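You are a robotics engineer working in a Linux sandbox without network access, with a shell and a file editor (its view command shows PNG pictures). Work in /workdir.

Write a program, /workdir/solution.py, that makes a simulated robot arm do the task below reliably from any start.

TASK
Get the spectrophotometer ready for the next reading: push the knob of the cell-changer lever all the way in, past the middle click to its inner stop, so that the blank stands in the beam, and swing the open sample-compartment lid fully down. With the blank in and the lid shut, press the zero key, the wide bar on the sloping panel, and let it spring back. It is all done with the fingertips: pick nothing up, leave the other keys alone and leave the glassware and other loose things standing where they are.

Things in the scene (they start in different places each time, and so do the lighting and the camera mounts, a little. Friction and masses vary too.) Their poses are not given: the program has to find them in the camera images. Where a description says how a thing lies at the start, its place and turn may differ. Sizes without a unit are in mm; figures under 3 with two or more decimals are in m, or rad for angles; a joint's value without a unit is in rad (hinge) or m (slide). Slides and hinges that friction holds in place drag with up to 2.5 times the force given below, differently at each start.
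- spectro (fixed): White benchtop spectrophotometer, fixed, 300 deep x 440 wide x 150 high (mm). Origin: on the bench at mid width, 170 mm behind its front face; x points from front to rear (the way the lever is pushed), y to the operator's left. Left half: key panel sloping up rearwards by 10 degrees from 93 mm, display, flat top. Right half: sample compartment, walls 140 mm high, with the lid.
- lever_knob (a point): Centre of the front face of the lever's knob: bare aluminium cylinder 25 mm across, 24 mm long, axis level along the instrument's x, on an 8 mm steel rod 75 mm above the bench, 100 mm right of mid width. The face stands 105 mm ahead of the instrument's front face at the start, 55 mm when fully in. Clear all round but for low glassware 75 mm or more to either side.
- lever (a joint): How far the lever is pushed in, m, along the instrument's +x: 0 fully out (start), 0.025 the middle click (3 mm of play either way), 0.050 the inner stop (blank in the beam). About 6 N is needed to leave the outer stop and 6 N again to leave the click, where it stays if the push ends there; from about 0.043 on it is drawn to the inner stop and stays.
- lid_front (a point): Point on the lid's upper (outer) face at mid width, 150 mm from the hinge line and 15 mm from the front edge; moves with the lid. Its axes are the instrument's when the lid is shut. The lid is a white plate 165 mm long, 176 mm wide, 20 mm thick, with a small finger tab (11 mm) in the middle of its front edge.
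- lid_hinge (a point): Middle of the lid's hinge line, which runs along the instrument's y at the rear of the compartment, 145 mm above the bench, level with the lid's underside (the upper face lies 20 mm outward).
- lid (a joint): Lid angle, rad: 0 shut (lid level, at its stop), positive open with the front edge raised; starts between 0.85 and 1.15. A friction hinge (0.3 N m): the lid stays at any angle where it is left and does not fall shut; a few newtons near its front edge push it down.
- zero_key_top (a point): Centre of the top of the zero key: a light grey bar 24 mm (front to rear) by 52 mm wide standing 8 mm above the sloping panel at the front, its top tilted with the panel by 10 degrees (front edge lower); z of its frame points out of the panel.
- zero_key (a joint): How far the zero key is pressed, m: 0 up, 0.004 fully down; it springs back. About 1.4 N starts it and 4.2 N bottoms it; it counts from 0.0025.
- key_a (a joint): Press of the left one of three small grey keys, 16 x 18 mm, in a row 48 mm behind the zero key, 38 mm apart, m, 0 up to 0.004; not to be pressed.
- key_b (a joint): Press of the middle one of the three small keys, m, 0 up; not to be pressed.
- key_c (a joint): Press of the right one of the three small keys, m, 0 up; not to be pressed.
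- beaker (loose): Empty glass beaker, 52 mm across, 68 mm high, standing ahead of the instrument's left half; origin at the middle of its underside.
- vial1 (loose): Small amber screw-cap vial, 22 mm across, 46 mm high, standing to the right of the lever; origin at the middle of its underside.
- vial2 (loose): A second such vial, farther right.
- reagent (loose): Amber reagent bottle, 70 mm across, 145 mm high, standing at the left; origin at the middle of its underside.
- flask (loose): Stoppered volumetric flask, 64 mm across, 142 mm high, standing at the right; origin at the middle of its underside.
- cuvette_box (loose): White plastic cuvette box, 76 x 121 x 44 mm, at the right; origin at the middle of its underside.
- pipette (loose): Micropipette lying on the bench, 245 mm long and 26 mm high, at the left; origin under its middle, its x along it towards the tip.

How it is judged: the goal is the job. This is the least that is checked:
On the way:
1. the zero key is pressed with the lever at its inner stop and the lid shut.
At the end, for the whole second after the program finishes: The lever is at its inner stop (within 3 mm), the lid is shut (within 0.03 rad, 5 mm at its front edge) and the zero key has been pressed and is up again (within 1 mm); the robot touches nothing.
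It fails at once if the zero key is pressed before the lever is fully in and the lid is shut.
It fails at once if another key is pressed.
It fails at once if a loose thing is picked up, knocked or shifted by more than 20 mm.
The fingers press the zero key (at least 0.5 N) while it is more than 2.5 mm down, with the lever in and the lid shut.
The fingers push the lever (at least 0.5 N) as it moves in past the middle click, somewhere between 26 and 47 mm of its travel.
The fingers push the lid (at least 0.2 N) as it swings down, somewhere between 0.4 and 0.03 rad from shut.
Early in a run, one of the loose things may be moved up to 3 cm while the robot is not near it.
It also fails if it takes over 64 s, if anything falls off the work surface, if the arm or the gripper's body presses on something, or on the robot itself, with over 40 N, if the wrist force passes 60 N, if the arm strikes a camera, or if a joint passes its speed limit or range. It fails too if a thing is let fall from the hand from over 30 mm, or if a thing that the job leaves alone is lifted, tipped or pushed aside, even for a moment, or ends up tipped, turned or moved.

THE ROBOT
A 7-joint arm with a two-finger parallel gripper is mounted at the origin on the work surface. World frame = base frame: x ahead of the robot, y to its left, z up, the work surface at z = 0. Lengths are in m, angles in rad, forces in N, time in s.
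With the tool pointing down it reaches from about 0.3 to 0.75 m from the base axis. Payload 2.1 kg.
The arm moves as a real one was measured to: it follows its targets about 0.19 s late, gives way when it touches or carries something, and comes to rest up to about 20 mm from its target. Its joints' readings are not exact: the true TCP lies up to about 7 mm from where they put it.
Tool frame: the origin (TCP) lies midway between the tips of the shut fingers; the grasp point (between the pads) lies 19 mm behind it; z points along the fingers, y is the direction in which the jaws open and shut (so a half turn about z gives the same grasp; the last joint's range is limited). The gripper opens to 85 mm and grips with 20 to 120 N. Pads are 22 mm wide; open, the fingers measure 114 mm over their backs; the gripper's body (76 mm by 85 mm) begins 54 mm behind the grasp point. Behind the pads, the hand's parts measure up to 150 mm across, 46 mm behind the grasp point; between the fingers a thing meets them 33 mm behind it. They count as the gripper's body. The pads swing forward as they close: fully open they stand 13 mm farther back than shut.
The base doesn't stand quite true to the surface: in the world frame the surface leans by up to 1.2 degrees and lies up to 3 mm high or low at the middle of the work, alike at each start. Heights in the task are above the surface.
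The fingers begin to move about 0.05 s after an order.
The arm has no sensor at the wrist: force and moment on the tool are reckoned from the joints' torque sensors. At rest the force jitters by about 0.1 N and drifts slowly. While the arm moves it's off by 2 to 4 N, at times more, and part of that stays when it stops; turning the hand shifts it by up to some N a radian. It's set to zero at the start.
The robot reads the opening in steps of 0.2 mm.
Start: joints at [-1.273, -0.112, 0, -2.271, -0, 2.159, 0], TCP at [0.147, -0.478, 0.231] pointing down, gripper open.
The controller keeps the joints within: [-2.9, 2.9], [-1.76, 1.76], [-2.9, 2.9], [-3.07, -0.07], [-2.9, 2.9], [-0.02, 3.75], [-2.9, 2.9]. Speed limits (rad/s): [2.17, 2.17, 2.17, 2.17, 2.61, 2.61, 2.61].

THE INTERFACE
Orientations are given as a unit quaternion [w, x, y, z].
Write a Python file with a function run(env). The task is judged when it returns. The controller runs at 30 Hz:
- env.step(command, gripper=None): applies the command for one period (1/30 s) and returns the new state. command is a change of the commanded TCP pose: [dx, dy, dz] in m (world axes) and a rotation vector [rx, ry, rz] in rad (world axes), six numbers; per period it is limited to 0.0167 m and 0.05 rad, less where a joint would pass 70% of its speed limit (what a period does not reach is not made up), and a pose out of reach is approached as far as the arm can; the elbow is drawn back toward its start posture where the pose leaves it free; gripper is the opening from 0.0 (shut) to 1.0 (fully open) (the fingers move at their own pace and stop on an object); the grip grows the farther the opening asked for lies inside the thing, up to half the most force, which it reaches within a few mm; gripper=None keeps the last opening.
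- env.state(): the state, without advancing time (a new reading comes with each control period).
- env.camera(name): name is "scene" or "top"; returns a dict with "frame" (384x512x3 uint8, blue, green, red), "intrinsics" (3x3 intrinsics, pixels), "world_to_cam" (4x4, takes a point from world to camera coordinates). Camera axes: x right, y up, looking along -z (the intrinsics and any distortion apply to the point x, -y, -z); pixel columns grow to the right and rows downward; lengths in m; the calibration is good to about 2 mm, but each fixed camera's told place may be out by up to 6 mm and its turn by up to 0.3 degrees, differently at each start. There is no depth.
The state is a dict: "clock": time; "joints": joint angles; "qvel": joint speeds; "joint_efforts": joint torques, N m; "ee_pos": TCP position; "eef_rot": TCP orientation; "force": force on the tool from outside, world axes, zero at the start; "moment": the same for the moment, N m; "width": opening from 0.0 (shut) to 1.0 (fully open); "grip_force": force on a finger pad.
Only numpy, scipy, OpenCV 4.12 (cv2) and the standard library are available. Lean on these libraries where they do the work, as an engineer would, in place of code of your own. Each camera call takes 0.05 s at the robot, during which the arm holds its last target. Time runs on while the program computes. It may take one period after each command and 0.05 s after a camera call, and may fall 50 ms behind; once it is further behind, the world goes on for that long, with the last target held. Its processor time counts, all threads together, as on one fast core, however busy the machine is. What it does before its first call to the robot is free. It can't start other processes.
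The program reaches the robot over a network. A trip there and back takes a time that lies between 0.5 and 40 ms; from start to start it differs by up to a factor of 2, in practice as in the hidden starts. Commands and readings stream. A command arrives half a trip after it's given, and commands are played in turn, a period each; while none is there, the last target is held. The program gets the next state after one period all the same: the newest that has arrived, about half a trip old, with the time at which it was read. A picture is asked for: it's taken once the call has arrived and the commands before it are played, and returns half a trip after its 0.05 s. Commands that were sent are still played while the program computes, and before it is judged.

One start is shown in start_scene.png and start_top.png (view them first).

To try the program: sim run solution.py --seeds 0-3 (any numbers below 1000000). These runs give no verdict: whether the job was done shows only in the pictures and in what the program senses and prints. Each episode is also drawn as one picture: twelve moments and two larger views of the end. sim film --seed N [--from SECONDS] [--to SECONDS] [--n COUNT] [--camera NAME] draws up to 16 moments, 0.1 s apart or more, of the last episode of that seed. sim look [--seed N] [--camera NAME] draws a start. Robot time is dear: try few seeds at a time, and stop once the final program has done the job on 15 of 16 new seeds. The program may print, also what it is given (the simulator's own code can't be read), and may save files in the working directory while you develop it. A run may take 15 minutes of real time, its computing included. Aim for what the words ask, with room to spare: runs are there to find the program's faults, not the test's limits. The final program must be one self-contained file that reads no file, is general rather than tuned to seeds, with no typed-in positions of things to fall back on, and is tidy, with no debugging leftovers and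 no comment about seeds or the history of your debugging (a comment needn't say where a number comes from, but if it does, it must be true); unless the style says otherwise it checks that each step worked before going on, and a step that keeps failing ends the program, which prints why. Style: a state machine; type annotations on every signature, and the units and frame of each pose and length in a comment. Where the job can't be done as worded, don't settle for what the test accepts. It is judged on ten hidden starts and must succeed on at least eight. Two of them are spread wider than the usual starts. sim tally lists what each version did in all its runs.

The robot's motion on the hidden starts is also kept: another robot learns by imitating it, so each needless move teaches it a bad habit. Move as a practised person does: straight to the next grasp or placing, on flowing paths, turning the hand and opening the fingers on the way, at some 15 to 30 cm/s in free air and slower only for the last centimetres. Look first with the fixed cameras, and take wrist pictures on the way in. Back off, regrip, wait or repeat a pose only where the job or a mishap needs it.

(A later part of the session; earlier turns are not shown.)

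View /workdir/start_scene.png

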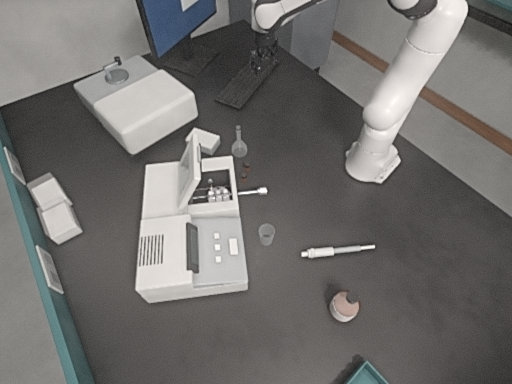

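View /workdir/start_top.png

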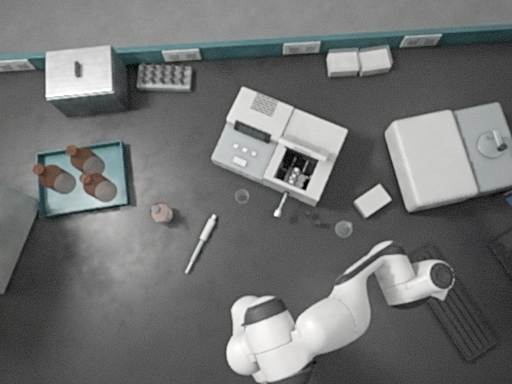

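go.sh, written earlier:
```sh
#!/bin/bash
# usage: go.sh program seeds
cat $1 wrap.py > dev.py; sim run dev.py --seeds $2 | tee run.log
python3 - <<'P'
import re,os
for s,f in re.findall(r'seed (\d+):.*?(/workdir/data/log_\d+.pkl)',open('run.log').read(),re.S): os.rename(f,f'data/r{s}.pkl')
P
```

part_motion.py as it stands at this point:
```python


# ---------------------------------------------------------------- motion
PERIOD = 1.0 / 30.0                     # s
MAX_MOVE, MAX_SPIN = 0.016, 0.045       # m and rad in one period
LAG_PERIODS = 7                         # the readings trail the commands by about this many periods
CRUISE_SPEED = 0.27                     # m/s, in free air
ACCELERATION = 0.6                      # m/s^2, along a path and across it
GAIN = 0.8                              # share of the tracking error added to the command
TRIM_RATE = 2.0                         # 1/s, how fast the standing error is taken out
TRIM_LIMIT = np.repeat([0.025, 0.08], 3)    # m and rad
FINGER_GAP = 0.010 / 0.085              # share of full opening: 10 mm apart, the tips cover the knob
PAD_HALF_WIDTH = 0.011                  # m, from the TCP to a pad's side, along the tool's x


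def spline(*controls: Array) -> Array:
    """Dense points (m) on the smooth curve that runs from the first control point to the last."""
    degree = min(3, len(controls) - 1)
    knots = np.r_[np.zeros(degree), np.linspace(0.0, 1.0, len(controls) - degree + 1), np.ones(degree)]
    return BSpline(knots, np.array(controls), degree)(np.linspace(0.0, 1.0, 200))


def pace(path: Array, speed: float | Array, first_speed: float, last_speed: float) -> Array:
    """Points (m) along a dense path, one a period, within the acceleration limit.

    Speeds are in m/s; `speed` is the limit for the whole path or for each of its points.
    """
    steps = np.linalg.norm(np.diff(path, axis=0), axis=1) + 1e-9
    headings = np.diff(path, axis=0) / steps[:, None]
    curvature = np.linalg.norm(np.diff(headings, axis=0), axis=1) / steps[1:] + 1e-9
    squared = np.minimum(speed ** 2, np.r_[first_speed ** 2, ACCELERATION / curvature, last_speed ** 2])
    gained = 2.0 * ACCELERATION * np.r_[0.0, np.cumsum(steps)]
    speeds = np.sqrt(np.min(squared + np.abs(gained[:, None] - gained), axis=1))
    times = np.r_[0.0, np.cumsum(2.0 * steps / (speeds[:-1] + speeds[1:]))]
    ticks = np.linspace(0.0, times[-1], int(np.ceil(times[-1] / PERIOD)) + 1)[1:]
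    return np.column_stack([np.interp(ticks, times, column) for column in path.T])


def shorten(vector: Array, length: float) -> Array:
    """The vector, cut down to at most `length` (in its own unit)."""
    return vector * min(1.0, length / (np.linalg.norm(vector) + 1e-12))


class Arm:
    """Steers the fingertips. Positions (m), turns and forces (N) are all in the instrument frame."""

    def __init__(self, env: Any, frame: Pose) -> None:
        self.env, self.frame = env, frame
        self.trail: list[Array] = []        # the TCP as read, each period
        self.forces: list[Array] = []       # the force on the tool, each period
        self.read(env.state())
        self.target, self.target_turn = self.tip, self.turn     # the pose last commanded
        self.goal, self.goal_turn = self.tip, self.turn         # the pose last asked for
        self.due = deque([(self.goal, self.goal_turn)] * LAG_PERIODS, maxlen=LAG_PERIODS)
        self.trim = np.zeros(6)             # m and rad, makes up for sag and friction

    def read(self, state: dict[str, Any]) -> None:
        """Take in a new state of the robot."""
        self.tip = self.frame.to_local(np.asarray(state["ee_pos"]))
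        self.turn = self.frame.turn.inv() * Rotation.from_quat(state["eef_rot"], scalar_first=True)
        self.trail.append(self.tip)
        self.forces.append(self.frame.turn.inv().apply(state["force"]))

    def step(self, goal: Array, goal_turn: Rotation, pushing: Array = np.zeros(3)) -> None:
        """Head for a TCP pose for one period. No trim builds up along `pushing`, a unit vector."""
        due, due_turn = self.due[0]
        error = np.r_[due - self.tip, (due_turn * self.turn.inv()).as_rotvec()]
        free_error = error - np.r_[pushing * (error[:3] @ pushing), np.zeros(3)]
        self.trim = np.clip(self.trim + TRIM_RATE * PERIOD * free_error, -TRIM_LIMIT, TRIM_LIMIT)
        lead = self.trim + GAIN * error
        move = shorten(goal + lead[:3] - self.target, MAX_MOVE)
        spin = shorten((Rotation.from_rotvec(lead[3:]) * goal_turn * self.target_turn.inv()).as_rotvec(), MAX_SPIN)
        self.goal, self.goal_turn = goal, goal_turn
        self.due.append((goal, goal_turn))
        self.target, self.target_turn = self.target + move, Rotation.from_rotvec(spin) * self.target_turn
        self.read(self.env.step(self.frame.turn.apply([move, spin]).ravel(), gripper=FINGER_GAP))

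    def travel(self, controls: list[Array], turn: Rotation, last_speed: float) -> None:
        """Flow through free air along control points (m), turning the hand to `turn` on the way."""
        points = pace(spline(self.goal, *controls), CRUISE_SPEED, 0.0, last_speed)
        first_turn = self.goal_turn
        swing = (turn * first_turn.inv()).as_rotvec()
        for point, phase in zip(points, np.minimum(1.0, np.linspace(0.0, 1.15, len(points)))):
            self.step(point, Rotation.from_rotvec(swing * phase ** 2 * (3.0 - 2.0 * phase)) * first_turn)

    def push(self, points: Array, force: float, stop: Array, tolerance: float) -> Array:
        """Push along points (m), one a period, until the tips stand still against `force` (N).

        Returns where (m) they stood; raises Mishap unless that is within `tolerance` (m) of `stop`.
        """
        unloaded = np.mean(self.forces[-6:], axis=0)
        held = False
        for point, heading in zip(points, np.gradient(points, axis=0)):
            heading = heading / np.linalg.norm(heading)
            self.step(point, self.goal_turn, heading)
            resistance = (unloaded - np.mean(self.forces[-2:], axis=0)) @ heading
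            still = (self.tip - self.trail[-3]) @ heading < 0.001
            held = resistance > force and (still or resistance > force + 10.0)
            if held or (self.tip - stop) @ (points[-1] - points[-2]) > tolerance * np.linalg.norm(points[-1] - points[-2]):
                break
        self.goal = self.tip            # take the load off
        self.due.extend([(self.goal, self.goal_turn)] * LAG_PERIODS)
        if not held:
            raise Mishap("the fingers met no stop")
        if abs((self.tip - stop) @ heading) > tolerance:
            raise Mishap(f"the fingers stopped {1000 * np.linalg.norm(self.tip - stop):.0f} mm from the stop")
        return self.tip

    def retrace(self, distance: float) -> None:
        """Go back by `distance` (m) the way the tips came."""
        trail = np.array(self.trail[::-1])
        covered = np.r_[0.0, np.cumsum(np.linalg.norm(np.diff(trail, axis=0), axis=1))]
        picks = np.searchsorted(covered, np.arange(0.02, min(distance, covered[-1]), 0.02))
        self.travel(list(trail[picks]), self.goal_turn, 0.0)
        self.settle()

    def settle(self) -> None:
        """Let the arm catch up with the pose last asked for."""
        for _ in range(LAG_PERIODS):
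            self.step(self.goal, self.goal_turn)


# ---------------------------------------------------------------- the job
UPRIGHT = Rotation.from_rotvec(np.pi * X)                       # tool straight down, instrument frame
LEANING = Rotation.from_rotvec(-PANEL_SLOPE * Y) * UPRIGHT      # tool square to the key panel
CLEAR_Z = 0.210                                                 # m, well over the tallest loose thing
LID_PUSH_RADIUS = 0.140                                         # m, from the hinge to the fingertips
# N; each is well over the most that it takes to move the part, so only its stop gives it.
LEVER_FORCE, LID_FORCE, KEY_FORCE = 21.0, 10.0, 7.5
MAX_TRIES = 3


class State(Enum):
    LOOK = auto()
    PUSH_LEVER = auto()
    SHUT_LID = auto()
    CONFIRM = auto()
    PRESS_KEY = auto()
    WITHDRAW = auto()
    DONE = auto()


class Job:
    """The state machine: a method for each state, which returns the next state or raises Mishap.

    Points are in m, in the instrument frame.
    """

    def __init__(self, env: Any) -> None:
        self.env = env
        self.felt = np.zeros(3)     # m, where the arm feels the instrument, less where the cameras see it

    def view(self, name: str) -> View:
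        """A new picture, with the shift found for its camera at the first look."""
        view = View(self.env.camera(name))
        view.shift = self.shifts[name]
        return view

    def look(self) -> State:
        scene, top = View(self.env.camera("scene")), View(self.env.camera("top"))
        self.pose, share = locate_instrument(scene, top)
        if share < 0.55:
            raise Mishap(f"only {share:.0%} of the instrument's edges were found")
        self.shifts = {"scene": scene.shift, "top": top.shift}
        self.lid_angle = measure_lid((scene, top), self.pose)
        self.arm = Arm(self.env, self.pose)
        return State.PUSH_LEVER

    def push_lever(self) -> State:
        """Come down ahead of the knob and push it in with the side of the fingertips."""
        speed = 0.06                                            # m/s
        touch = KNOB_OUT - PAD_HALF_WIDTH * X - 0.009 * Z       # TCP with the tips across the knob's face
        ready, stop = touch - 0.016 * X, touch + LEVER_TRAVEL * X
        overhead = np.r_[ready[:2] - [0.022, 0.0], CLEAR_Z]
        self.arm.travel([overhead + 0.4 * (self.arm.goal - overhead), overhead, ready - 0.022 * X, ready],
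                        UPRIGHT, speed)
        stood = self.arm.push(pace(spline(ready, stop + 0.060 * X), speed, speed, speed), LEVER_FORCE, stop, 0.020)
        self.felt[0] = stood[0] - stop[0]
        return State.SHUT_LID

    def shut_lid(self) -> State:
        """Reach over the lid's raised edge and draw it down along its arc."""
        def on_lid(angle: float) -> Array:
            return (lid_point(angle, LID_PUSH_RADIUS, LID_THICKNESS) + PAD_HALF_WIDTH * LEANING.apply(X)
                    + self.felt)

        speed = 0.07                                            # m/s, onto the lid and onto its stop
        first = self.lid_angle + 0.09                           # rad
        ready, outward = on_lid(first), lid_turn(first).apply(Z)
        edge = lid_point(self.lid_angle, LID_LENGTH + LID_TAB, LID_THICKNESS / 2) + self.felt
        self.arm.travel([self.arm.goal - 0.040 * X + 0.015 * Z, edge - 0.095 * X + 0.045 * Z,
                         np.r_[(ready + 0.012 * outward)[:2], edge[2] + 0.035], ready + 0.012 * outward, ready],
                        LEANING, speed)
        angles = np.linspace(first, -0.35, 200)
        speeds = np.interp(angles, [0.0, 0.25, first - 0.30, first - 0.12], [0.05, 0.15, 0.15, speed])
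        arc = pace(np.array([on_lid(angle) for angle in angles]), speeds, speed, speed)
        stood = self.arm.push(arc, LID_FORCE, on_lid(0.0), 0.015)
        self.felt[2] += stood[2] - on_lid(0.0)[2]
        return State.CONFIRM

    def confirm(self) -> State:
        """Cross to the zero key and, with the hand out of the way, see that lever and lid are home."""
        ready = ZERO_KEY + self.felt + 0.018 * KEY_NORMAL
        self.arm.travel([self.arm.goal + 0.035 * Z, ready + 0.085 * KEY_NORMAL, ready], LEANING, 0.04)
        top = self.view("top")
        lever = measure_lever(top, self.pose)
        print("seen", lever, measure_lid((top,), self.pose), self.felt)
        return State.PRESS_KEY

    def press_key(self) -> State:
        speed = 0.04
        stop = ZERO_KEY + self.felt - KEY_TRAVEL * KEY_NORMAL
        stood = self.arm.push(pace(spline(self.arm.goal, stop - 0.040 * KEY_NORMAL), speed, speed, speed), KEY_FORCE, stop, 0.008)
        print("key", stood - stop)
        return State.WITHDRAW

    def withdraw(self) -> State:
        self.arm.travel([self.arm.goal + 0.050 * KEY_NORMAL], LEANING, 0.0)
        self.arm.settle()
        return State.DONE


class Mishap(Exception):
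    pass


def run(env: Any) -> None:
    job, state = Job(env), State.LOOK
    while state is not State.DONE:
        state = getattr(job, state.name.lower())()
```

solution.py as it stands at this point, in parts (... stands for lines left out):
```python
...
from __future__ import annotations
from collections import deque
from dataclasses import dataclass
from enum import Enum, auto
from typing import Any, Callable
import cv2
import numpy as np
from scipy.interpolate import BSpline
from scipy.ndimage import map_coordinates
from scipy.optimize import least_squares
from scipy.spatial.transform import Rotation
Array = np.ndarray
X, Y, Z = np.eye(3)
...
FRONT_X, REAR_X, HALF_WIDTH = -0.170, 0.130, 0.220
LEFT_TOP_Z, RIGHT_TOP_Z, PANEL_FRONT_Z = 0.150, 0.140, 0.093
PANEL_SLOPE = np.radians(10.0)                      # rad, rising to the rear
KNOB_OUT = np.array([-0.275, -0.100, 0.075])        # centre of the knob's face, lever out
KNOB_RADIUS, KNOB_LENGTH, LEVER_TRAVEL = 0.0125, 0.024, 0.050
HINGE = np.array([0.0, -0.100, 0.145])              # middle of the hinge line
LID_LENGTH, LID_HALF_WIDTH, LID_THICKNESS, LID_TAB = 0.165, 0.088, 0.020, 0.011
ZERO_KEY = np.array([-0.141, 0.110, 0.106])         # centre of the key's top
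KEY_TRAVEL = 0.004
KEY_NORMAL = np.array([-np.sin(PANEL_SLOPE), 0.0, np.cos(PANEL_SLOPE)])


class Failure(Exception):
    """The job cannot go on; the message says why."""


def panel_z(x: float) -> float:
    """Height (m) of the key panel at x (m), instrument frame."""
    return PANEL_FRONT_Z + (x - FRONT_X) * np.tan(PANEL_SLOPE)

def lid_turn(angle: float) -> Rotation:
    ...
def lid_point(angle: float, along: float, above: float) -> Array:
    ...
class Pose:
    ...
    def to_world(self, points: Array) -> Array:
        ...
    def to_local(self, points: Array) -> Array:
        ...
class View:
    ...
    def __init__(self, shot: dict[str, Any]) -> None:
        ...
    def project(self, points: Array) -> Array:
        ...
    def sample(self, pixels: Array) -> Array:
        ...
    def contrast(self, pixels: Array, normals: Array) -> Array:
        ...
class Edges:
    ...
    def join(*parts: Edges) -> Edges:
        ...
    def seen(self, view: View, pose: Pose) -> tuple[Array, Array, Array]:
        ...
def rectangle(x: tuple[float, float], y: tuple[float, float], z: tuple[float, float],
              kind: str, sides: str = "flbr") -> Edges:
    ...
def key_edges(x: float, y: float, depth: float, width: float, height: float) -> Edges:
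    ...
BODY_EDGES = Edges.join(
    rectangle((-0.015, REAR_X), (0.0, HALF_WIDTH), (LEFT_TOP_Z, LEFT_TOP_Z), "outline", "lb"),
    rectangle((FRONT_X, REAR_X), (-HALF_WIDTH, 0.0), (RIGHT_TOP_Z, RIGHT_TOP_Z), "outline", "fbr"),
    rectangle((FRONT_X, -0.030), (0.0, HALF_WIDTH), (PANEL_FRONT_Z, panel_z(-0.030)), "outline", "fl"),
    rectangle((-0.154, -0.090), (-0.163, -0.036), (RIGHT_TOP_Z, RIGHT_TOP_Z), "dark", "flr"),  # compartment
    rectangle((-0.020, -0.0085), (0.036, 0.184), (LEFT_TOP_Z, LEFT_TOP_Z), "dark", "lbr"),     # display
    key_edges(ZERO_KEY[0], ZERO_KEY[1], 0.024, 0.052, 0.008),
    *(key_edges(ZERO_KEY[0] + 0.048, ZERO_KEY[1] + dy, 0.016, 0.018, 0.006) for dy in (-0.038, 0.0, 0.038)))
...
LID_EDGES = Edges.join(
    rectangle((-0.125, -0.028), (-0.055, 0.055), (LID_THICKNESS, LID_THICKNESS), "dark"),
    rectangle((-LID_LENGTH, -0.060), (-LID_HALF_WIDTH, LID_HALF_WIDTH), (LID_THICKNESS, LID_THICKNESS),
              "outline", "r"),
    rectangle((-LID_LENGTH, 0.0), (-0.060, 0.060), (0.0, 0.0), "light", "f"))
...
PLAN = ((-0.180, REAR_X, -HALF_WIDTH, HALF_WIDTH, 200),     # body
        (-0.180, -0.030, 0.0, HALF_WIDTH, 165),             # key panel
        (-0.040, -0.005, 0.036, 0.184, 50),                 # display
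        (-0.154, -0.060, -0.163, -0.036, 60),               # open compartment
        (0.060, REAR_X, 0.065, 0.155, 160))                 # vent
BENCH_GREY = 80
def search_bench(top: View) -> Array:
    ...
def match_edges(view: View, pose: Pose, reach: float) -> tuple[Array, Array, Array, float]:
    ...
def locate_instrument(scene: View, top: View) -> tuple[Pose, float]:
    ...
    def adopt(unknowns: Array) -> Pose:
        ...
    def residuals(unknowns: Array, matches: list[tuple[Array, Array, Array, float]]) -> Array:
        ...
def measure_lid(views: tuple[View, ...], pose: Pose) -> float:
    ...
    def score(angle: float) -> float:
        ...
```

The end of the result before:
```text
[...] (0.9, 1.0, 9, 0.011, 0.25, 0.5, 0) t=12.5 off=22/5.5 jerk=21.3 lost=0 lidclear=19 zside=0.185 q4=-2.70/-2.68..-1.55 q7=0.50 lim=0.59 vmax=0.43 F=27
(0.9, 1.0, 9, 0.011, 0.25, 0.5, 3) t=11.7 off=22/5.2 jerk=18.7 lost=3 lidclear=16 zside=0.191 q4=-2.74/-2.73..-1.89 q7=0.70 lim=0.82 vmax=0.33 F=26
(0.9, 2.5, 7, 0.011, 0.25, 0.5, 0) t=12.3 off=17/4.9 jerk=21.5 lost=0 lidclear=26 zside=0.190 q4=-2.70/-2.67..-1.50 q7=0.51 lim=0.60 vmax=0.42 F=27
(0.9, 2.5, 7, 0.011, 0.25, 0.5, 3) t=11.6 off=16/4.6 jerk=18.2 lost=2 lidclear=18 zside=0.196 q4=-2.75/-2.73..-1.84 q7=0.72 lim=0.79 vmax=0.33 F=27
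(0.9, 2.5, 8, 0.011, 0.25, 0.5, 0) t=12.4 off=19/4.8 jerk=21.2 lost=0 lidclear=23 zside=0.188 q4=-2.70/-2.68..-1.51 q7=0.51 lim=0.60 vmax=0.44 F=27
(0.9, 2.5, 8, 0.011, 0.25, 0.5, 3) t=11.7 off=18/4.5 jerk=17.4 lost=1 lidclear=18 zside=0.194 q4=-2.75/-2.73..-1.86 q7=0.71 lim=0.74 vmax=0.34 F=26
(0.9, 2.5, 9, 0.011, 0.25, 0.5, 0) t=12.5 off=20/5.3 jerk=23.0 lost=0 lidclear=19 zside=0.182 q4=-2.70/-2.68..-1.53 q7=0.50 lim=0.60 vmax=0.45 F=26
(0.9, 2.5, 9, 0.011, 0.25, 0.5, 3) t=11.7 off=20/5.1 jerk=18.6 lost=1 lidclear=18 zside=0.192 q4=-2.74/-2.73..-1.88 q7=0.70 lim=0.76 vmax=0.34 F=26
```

```bash
cd /workdir; export OMP_NUM_THREADS=1 OPENBLAS_NUM_THREADS=1
python3 - <<'E'
t=open('part_vision.py').read()
t=t.replace('''class Failure(Exception):
    """The job cannot go on; the message says why."""''','''class Mishap(Exception):
    """A step did not work; the message says why."""''')
open('part_vision.py','w').write(t)
E
cat > part_motion.py <<'E'


# ---------------------------------------------------------------- motion
PERIOD = 1.0 / 30.0                         # s
MAX_MOVE, MAX_SPIN = 0.011, 0.045           # m and rad commanded in one period
LAG_PERIODS = 7                             # the readings trail the commands by about this many periods
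CRUISE_SPEED = 0.25                         # m/s, in free air
ACCELERATION = 0.55                         # m/s^2, along a path and across it
GAIN = 0.8                                  # share of the tracking error added to the command
TRIM_RATE = 1.5                             # 1/s, how fast a standing error is taken out
TRIM_LIMIT = np.repeat([0.025, 0.08], 3)    # m and rad
BUMP_FORCE = 25.0                           # N, more than the force ever reads in free air
FINGER_GAP = 0.010 / 0.085                  # share of full opening; 10 mm apart, the tips span the knob
PAD_HALF_WIDTH = 0.011                      # m, from the TCP to a pad's side, along the tool's x


def spline(*controls: Array) -> Array:
    """Dense points on the smooth curve from the first control point to the last (m, any one frame)."""
    degree = min(3, len(controls) - 1)
    knots = np.r_[np.zeros(degree), np.linspace(0.0, 1.0, len(controls) - degree + 1), np.ones(degree)]
    return BSpline(knots, np.array(controls), degree)(np.linspace(0.0, 1.0, 200))


def pace(path: Array, speed: float | Array, first_speed: float, last_speed: float) -> Array:
    """Points along a dense path (m, any one frame), one a period, within the acceleration limit.

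    Speeds are in m/s; `speed` is the limit for the whole path or for each of its points.
    """
    steps = np.linalg.norm(np.diff(path, axis=0), axis=1) + 1e-9
    headings = np.diff(path, axis=0) / steps[:, None]
    curvature = np.linalg.norm(np.diff(headings, axis=0), axis=1) / steps[1:] + 1e-9
    squared = np.minimum(speed ** 2, np.r_[first_speed ** 2, ACCELERATION / curvature, last_speed ** 2])
    gained = 2.0 * ACCELERATION * np.r_[0.0, np.cumsum(steps)]
    speeds = np.sqrt(np.min(squared + np.abs(gained[:, None] - gained), axis=1))
    times = np.r_[0.0, np.cumsum(2.0 * steps / (speeds[:-1] + speeds[1:]))]
    ticks = np.linspace(0.0, times[-1], int(np.ceil(times[-1] / PERIOD)) + 1)[1:]
    return np.column_stack([np.interp(ticks, times, column) for column in path.T])


def shorten(vector: Array, length: float) -> Array:
    """The vector, cut down to at most `length` (in its own unit)."""
    return vector * min(1.0, length / (np.linalg.norm(vector) + 1e-12))


class Arm:
    """Steers the fingertips. Positions (m), turns and forces (N) are all in the instrument frame."""

    def __init__(self, env: Any, frame: Pose) -> None:
        self.env, self.frame = env, frame
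        self.trail: list[Array] = []        # the TCP as read, each period
        self.forces: list[Array] = []       # the force on the tool, each period
        self.read(env.state())
        self.target, self.target_turn = self.tip, self.turn     # the pose last commanded
        self.goal, self.goal_turn = self.tip, self.turn         # the pose last asked for
        self.due = deque([(self.goal, self.goal_turn)] * LAG_PERIODS, maxlen=LAG_PERIODS)   # goals under way
        self.trim = np.zeros(6)             # m and rad, makes up for sag and friction

    def read(self, state: dict[str, Any]) -> None:
        """Take in a new state of the robot."""
        self.tip = self.frame.to_local(np.asarray(state["ee_pos"]))
        self.turn = self.frame.turn.inv() * Rotation.from_quat(state["eef_rot"], scalar_first=True)
        self.trail.append(self.tip)
        self.forces.append(self.frame.turn.inv().apply(state["force"]))

    def step(self, goal: Array, goal_turn: Rotation, pushing: Array | None = None) -> None:
        """Head for a TCP pose for one period. No trim builds up along `pushing`, a unit vector."""
        due, due_turn = self.due[0]
        error = np.r_[due - self.tip, (due_turn * self.turn.inv()).as_rotvec()]
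        standing = error.copy()
        if pushing is not None:
            standing[:3] -= pushing * (error[:3] @ pushing)
        self.trim = np.clip(self.trim + TRIM_RATE * PERIOD * standing, -TRIM_LIMIT, TRIM_LIMIT)
        lead = self.trim + GAIN * error
        wanted_turn = Rotation.from_rotvec(lead[3:]) * goal_turn
        move = shorten(goal + lead[:3] - self.target, MAX_MOVE)
        spin = shorten((wanted_turn * self.target_turn.inv()).as_rotvec(), MAX_SPIN)
        self.goal, self.goal_turn = goal, goal_turn
        self.due.append((goal, goal_turn))
        self.target, self.target_turn = self.target + move, Rotation.from_rotvec(spin) * self.target_turn
        self.read(self.env.step(self.frame.turn.apply([move, spin]).ravel(), gripper=FINGER_GAP))

    def let_up(self) -> None:
        """Ask for no more than where the tips are, which takes the load off them."""
        self.goal = self.tip
        self.due.extend([(self.goal, self.goal_turn)] * LAG_PERIODS)

    def settle(self) -> None:
        """Let the arm catch up with the pose last asked for."""
        for _ in range(LAG_PERIODS):
            self.step(self.goal, self.goal_turn)

    def travel(self, controls: list[Array], turn: Rotation, last_speed: float) -> None:
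        """Flow through free air along control points (m), turning the hand to `turn` on the way.

        Arrives at `last_speed` (m/s), so that a push can follow without a halt.
        """
        points = pace(spline(self.goal, *controls), CRUISE_SPEED, 0.0, last_speed)
        phases = np.minimum(1.0, np.linspace(0.0, 1.15, len(points)))
        first_turn = self.goal_turn
        swing = (turn * first_turn.inv()).as_rotvec()
        for count, (point, phase) in enumerate(zip(points, phases)):
            self.step(point, Rotation.from_rotvec(swing * phase ** 2 * (3.0 - 2.0 * phase)) * first_turn)
            if count > 2 * LAG_PERIODS and np.linalg.norm(self.forces[-1]) > BUMP_FORCE:
                self.let_up()
                raise Mishap("the hand ran into something")

    def push(self, points: Array, force: float, stop: Array, inward: Array, tolerance: float) -> float:
        """Push along points (m), one a period, until the tips are held up with `force` (N).

        That should be at `stop` (m). Returns how far past it (m) along the unit vector `inward`
        they were held up, and raises Mishap if that is not within `tolerance` (m).
        """
        unloaded = np.mean(self.forces[-6:], axis=0)    # the reading's offset in this posture
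        held = False
        for point, heading in zip(points, np.gradient(points, axis=0)):
            heading = heading / np.linalg.norm(heading)
            self.step(point, self.goal_turn, heading)
            resistance = (unloaded - np.mean(self.forces[-2:], axis=0)) @ heading
            still = (self.tip - self.trail[-3]) @ heading < 0.001
            held = resistance > (force if still else force + 10.0)
            if held or (self.tip - stop) @ inward > tolerance:
                break
        self.let_up()
        past = float((self.tip - stop) @ inward)
        if not held:
            raise Mishap("the fingers met no stop")
        if abs(past) > tolerance:
            raise Mishap(f"the fingers were held up {1000 * past:+.0f} mm from where the stop should be")
        return past

    def retrace(self, distance: float) -> None:
        """Go back by `distance` (m) the way the tips came, and come to rest."""
        trail = np.array(self.trail[::-1])
        covered = np.r_[0.0, np.cumsum(np.linalg.norm(np.diff(trail, axis=0), axis=1))]
        marks = np.linspace(0.0, min(distance, covered[-1]), 12)[1:]
        self.travel(list(trail[np.searchsorted(covered, marks)]), self.goal_turn, 0.0)
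        self.settle()


# ---------------------------------------------------------------- the job
UPRIGHT = Rotation.from_rotvec(np.pi * X)                       # tool straight down, instrument frame
LEANING = Rotation.from_rotvec(-PANEL_SLOPE * Y) * UPRIGHT      # tool square to the panel, instrument frame
CLEAR_Z = 0.210                                                 # m over the bench, well above the glassware
LID_PUSH_RADIUS = 0.140                                         # m along the lid, from hinge to fingertips
LEVER_SPEED, LID_SPEED, KEY_SPEED = 0.06, 0.07, 0.04            # m/s, on meeting each part
LEVER_FORCE, LID_FORCE, KEY_FORCE = 21.0, 10.0, 7.5             # N, more than any but the part's stop resists
MAX_TRIES = 3


class State(Enum):
    LOOK = auto()
    PUSH_LEVER = auto()
    SHUT_LID = auto()
    CONFIRM = auto()
    PRESS_KEY = auto()
    WITHDRAW = auto()
    DONE = auto()


class Job:
    """The state machine. Each state's method returns the next state, or raises Mishap.

    Points are in m, in the instrument frame.
    """
    pose: Pose                  # the instrument in the world
    shifts: dict[str, Array]    # px, for each camera
    arm: Arm
    lid_angle: float            # rad, as last seen
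    lever_in: bool = False

    def __init__(self, env: Any) -> None:
        self.env = env
        self.felt = np.zeros(3)     # m, where the arm feels the instrument, less where the cameras see it

    def view(self, name: str) -> View:
        """A new picture, with the shift that was found for its camera at the first look."""
        view = View(self.env.camera(name))
        view.shift = self.shifts[name]
        return view

    def look(self) -> State:
        """Find the instrument and the lid's angle with both cameras."""
        scene, top = View(self.env.camera("scene")), View(self.env.camera("top"))
        self.pose, share = locate_instrument(scene, top)
        if share < 0.55:
            raise Mishap(f"only {share:.0%} of the instrument's edges were found")
        self.shifts = {"scene": scene.shift, "top": top.shift}
        self.lid_angle = measure_lid((scene, top), self.pose)
        self.arm = Arm(self.env, self.pose)
        print(f"instrument at {self.pose.origin.round(3)} m, lid open by {self.lid_angle:.2f} rad")
        return State.PUSH_LEVER

    def push_lever(self) -> State:
        """Pass over the glassware, come down ahead of the knob and push it to its inner stop."""
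        touch = KNOB_OUT - PAD_HALF_WIDTH * X - 0.009 * Z       # TCP with the tips across the knob's face
        ready, stop = touch - 0.016 * X, touch + LEVER_TRAVEL * X
        drop = ready - 0.020 * X
        overhead = np.r_[drop[:2], CLEAR_Z]
        self.arm.travel([overhead + 0.4 * (self.arm.goal - overhead), overhead, drop, ready],
                        UPRIGHT, LEVER_SPEED)
        stroke = pace(spline(ready, stop + 0.065 * X), LEVER_SPEED, LEVER_SPEED, LEVER_SPEED)
        self.felt[0] = self.arm.push(stroke, LEVER_FORCE, stop, X, 0.020)
        self.lever_in = True
        print(f"lever at its stop, felt {1000 * self.felt[0]:+.1f} mm from where it was seen")
        return State.SHUT_LID

    def shut_lid(self) -> State:
        """Reach over the lid's raised edge and draw it down along its arc to its stop."""
        def on_lid(angle: float) -> Array:
            """TCP (m, instrument frame) with the tips' near edge on the lid at `angle` (rad)."""
            return (lid_point(angle, LID_PUSH_RADIUS, LID_THICKNESS) + self.felt
                    + PAD_HALF_WIDTH * LEANING.apply(X))

        first = self.lid_angle + 0.09                           # rad, just clear of the lid
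        ready = on_lid(first)
        behind = ready + 0.012 * lid_turn(first).apply(Z)
        edge = lid_point(self.lid_angle, LID_LENGTH + LID_TAB, LID_THICKNESS / 2) + self.felt
        self.arm.travel([self.arm.goal - 0.040 * X + 0.015 * Z, edge - 0.100 * X + 0.050 * Z,
                         np.r_[behind[:2], edge[2] + 0.038], behind, ready], LEANING, LID_SPEED)
        angles = np.linspace(first, -0.35, 200)                 # rad; runs on past shut, as the arm gives way
        speeds = np.minimum(np.interp(first - angles, [0.12, 0.30], [LID_SPEED, 0.15]),
                            np.interp(angles, [0.0, 0.25], [0.05, 0.15]))
        arc = pace(np.array([on_lid(angle) for angle in angles]), speeds, LID_SPEED, LID_SPEED)
        self.felt[2] -= self.arm.push(arc, LID_FORCE, on_lid(0.0), -Z, 0.016)
        print(f"lid at its stop, felt {1000 * self.felt[2]:+.1f} mm from where it was seen")
        return State.CONFIRM

    def confirm(self) -> State:
        """Cross to the zero key and, with the hand out of the way, look at the lever and the lid."""
        ready = ZERO_KEY + self.felt + 0.018 * KEY_NORMAL
        self.arm.travel([self.arm.goal + 0.035 * Z, ready + 0.085 * Z, ready], LEANING, KEY_SPEED)
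        top = self.view("top")
        lever, self.lid_angle = measure_lever(top, self.pose), measure_lid((top,), self.pose)
        self.lever_in = lever is None or lever > 0.75 * LEVER_TRAVEL    # if unseen, go by what was felt
        if not self.lever_in:
            raise Mishap(f"the lever is seen only {1000 * lever:.0f} mm in")
        if self.lid_angle > 0.2:
            raise Mishap(f"the lid is seen open by {self.lid_angle:.2f} rad")
        return State.PRESS_KEY

    def press_key(self) -> State:
        """Press the zero key to the bottom."""
        stop = ZERO_KEY + self.felt - KEY_TRAVEL * KEY_NORMAL
        ready = stop + KEY_NORMAL * ((self.arm.goal - stop) @ KEY_NORMAL)
        stroke = pace(spline(ready, stop - 0.040 * KEY_NORMAL), KEY_SPEED, KEY_SPEED, KEY_SPEED)
        past = self.arm.push(stroke, KEY_FORCE, stop, -KEY_NORMAL, 0.008)
        print(f"zero key at its stop, felt {-1000 * past:+.1f} mm from where it was expected")
        return State.WITHDRAW

    def withdraw(self) -> State:
        """Lift off, so that the key springs back."""
        key_top = ZERO_KEY + self.felt
        self.arm.travel([key_top + 0.050 * KEY_NORMAL], LEANING, 0.0)
        self.arm.settle()
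        if (self.arm.tip - key_top) @ KEY_NORMAL < 0.020:
            raise Mishap("the fingers are not clear of the key")
        return State.DONE

    def recover(self, state: State) -> State:
        """Get clear after a mishap in `state`; returns the state to go on from."""
        if state is State.PUSH_LEVER:
            self.arm.retrace(0.22)
        elif state is State.SHUT_LID:
            self.arm.retrace(0.35)
            self.lid_angle = measure_lid((self.view("scene"), self.view("top")), self.pose)
        elif state is State.CONFIRM:
            self.arm.travel([np.r_[self.arm.goal[:2], CLEAR_Z], np.r_[KNOB_OUT[0], self.arm.goal[1], CLEAR_Z]],
                            LEANING, 0.0)
            return State.SHUT_LID if self.lever_in else State.PUSH_LEVER
        elif state is State.PRESS_KEY:
            self.arm.retrace(0.025)
        return state


def run(env: Any) -> None:
    """Do the job; a step that fails MAX_TRIES times ends it."""
    job = Job(env)
    steps: dict[State, Callable[[], State]] = {
        State.LOOK: job.look, State.PUSH_LEVER: job.push_lever, State.SHUT_LID: job.shut_lid,
        State.CONFIRM: job.confirm, State.PRESS_KEY: job.press_key, State.WITHDRAW: job.withdraw}
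    mishaps = dict.fromkeys(State, 0)
    state = State.LOOK
    while state is not State.DONE:
        try:
            state = steps[state]()
        except Mishap as mishap:
            mishaps[state] += 1
            print(f"{state.name} failed: {mishap}")
            try:
                next_state = job.recover(state)
            except Mishap as blocked:
                print(f"giving up: on backing off, {blocked}")
                return
            if mishaps[state] == MAX_TRIES:
                print(f"giving up: {state.name} failed {MAX_TRIES} times")
                return
            state = next_state
    print("done: lever in, lid shut, zero key pressed and let go")
E
cat part_vision.py part_motion.py > solution.py; ./go.sh solution.py 0-3; python3 plot.py 0 1 2 3
```

View /workdir/pics/plot.png

```text
seed 0: stopped at 0.18 s: the program stopped with an error, or used up its computing time (0.18 s)
  peaks (forces smoothed over 0.04 s; joint_speed as a share of its limit): {'wrist_N': 0.05, 'joint_speed': 0.0}
  printed:
    Traceback (most recent call last):
      File "/workdir/dev.py", line 578, in run
        try: _run(e)
             ~~~~^^^
      File "/workdir/dev.py", line 546, in run
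        state = steps[state]()
      File "/workdir/dev.py", line 460, in push_lever
        self.arm.travel([overhead + 0.4 * (self.arm.goal - overhead), overhead, drop, ready],
        ~~~~~~~~~~~~~~~^^^^^^^^^^^^^^^^^^^^^^^^^^^^^^^^^^^^^^^^^^^^^^^^^^^^^^^^^^^^^^^^^^^^^^
      File "/workdir/dev.py", line 363, in travel
        self.step(point, Rotation.from_rotvec(swing * phase ** 2 * (3.0 - 2.0 * phase)) * first_turn)
        ~~~~~~~~~^^^^^^^^^^^^^^^^^^^^^^^^^^^^^^^^^^^^^^^^^^^^^^^^^^^^^^^^^^^^^^^^^^^^^^^^^^^^^^^^^^^^
      File "/workdir/dev.py", line 341, in step
        self.read(self.env.step(self.frame.turn.apply([move, spin]).ravel(), gripper=FINGER_GAP))
                  ~~~~~~~~~~~~~^^^^^^^^^^^^^^^^^^^^^^^^^^^^^^^^^^^^^^^^^^^^^^^^^^^^^^^^^^^^^^^^^
      File "/workdir/dev.py", line 574, in step
        s.log.append(dict(st,cmd=np.array(c),label=s.label or '/'.join(names[1:3]),goal=a.goal.copy(),target=a.target.copy(),trim=a.trim.copy(),trim_turn=a.trim_turn.copy(),gturn=a.goal_turn.as_quat())); return st
                                                                                                                                                          ^^^^^^^^^^^
    AttributeError: 'Arm' object has no attribute 'trim_turn'
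    instrument at [ 0.702 -0.009  0.006] m, lid open by 1.08 rad
    /workdir/data/log_65583266.pkl
seed 1: stopped at 0.17 s: the program stopped with an error, or used up its computing time (0.17 s)
  peaks (forces smoothed over 0.04 s; joint_speed as a share of its limit): {'wrist_N': 0.05, 'joint_speed': 0.0}
  printed:
    Traceback (most recent call last):
      File "/workdir/dev.py", line 578, in run
        try: _run(e)
             ~~~~^^^
      File "/workdir/dev.py", line 546, in run
        state = steps[state]()
      File "/workdir/dev.py", line 460, in push_lever
        self.arm.travel([overhead + 0.4 * (self.arm.goal - overhead), overhead, drop, ready],
        ~~~~~~~~~~~~~~~^^^^^^^^^^^^^^^^^^^^^^^^^^^^^^^^^^^^^^^^^^^^^^^^^^^^^^^^^^^^^^^^^^^^^^
      File "/workdir/dev.py", line 363, in travel
        self.step(point, Rotation.from_rotvec(swing * phase ** 2 * (3.0 - 2.0 * phase)) * first_turn)
        ~~~~~~~~~^^^^^^^^^^^^^^^^^^^^^^^^^^^^^^^^^^^^^^^^^^^^^^^^^^^^^^^^^^^^^^^^^^^^^^^^^^^^^^^^^^^^
      File "/workdir/dev.py", line 341, in step
        self.read(self.env.step(self.frame.turn.apply([move, spin]).ravel(), gripper=FINGER_GAP))
                  ~~~~~~~~~~~~~^^^^^^^^^^^^^^^^^^^^^^^^^^^^^^^^^^^^^^^^^^^^^^^^^^^^^^^^^^^^^^^^^
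      File "/workdir/dev.py", line 574, in step
        s.log.append(dict(st,cmd=np.array(c),label=s.label or '/'.join(names[1:3]),goal=a.goal.copy(),target=a.target.copy(),trim=a.trim.copy(),trim_turn=a.trim_turn.copy(),gturn=a.goal_turn.as_quat())); return st
                                                                                                                                                          ^^^^^^^^^^^
    AttributeError: 'Arm' object has no attribute 'trim_turn'
    instrument at [0.73  0.01  0.003] m, lid open by 0.94 rad
    /workdir/data/log_63169043.pkl
seed 2: stopped at 0.18 s: the program stopped with an error, or used up its computing time (0.18 s)
  peaks (forces smoothed over 0.04 s; joint_speed as a share of its limit): {'wrist_N': 0.05, 'joint_speed': 0.0}
  printed:
    Traceback (most recent call last):
      File "/workdir/dev.py", line 578, in run
        try: _run(e)
             ~~~~^^^
      File "/workdir/dev.py", line 546, in run
        state = steps[state]()
      File "/workdir/dev.py", line 460, in push_lever
        self.arm.travel([overhead + 0.4 * (self.arm.goal - overhead), overhead, drop, ready],
        ~~~~~~~~~~~~~~~^^^^^^^^^^^^^^^^^^^^^^^^^^^^^^^^^^^^^^^^^^^^^^^^^^^^^^^^^^^^^^^^^^^^^^
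      File "/workdir/dev.py", line 363, in travel
        self.step(point, Rotation.from_rotvec(swing * phase ** 2 * (3.0 - 2.0 * phase)) * first_turn)
        ~~~~~~~~~^^^^^^^^^^^^^^^^^^^^^^^^^^^^^^^^^^^^^^^^^^^^^^^^^^^^^^^^^^^^^^^^^^^^^^^^^^^^^^^^^^^^
      File "/workdir/dev.py", line 341, in step
        self.read(self.env.step(self.frame.turn.apply([move, spin]).ravel(), gripper=FINGER_GAP))
                  ~~~~~~~~~~~~~^^^^^^^^^^^^^^^^^^^^^^^^^^^^^^^^^^^^^^^^^^^^^^^^^^^^^^^^^^^^^^^^^
      File "/workdir/dev.py", line 574, in step
        s.log.append(dict(st,cmd=np.array(c),label=s.label or '/'.join(names[1:3]),goal=a.goal.copy(),target=a.target.copy(),trim=a.trim.copy(),trim_turn=a.trim_turn.copy(),gturn=a.goal_turn.as_quat())); return st
                                                                                                                                                          ^^^^^^^^^^^
    AttributeError: 'Arm' object has no attribute 'trim_turn'
    instrument at [0.715 0.009 0.003] m, lid open by 1.00 rad
    /workdir/data/log_63667472.pkl
seed 3: stopped at 0.16 s: the program stopped with an error, or used up its computing time (0.16 s)
  peaks (forces smoothed over 0.04 s; joint_speed as a share of its limit): {'wrist_N': 0.05, 'joint_speed': 0.0}
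  printed:
    Traceback (most recent call last):
      File "/workdir/dev.py", line 578, in run
        try: _run(e)
             ~~~~^^^
      File "/workdir/dev.py", line 546, in run
        state = steps[state]()
      File "/workdir/dev.py", line 460, in push_lever
        self.arm.travel([overhead + 0.4 * (self.arm.goal - overhead), overhead, drop, ready],
        ~~~~~~~~~~~~~~~^^^^^^^^^^^^^^^^^^^^^^^^^^^^^^^^^^^^^^^^^^^^^^^^^^^^^^^^^^^^^^^^^^^^^^
      File "/workdir/dev.py", line 363, in travel
        self.step(point, Rotation.from_rotvec(swing * phase ** 2 * (3.0 - 2.0 * phase)) * first_turn)
        ~~~~~~~~~^^^^^^^^^^^^^^^^^^^^^^^^^^^^^^^^^^^^^^^^^^^^^^^^^^^^^^^^^^^^^^^^^^^^^^^^^^^^^^^^^^^^
      File "/workdir/dev.py", line 341, in step
        self.read(self.env.step(self.frame.turn.apply([move, spin]).ravel(), gripper=FINGER_GAP))
                  ~~~~~~~~~~~~~^^^^^^^^^^^^^^^^^^^^^^^^^^^^^^^^^^^^^^^^^^^^^^^^^^^^^^^^^^^^^^^^^
      File "/workdir/dev.py", line 574, in step
        s.log.append(dict(st,cmd=np.array(c),label=s.label or '/'.join(names[1:3]),goal=a.goal.copy(),target=a.target.copy(),trim=a.trim.copy(),trim_turn=a.trim_turn.copy(),gturn=a.goal_turn.as_quat())); return st
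                                                                                                                                                          ^^^^^^^^^^^
    AttributeError: 'Arm' object has no attribute 'trim_turn'
    instrument at [ 0.645 -0.083  0.004] m, lid open by 0.84 rad
    /workdir/data/log_59935938.pkl
4 run
Traceback (most recent call last):
  File "/workdir/plot.py", line 6, in <module>
    tip=T.inv().apply([l['ee_pos']-d['origin'] for l in L]); g=np.array([l['goal'] for l in L]); F=T.inv().apply([l['force'] for l in L]); t=np.array([l['clock'] for l in L])
  File "scipy/spatial/transform/_rotation.pyx", line 2580, in scipy.spatial.transform._rotation.Rotation.apply
ValueError: Expected input of shape (3,) or (P, 3), got (0,).
```

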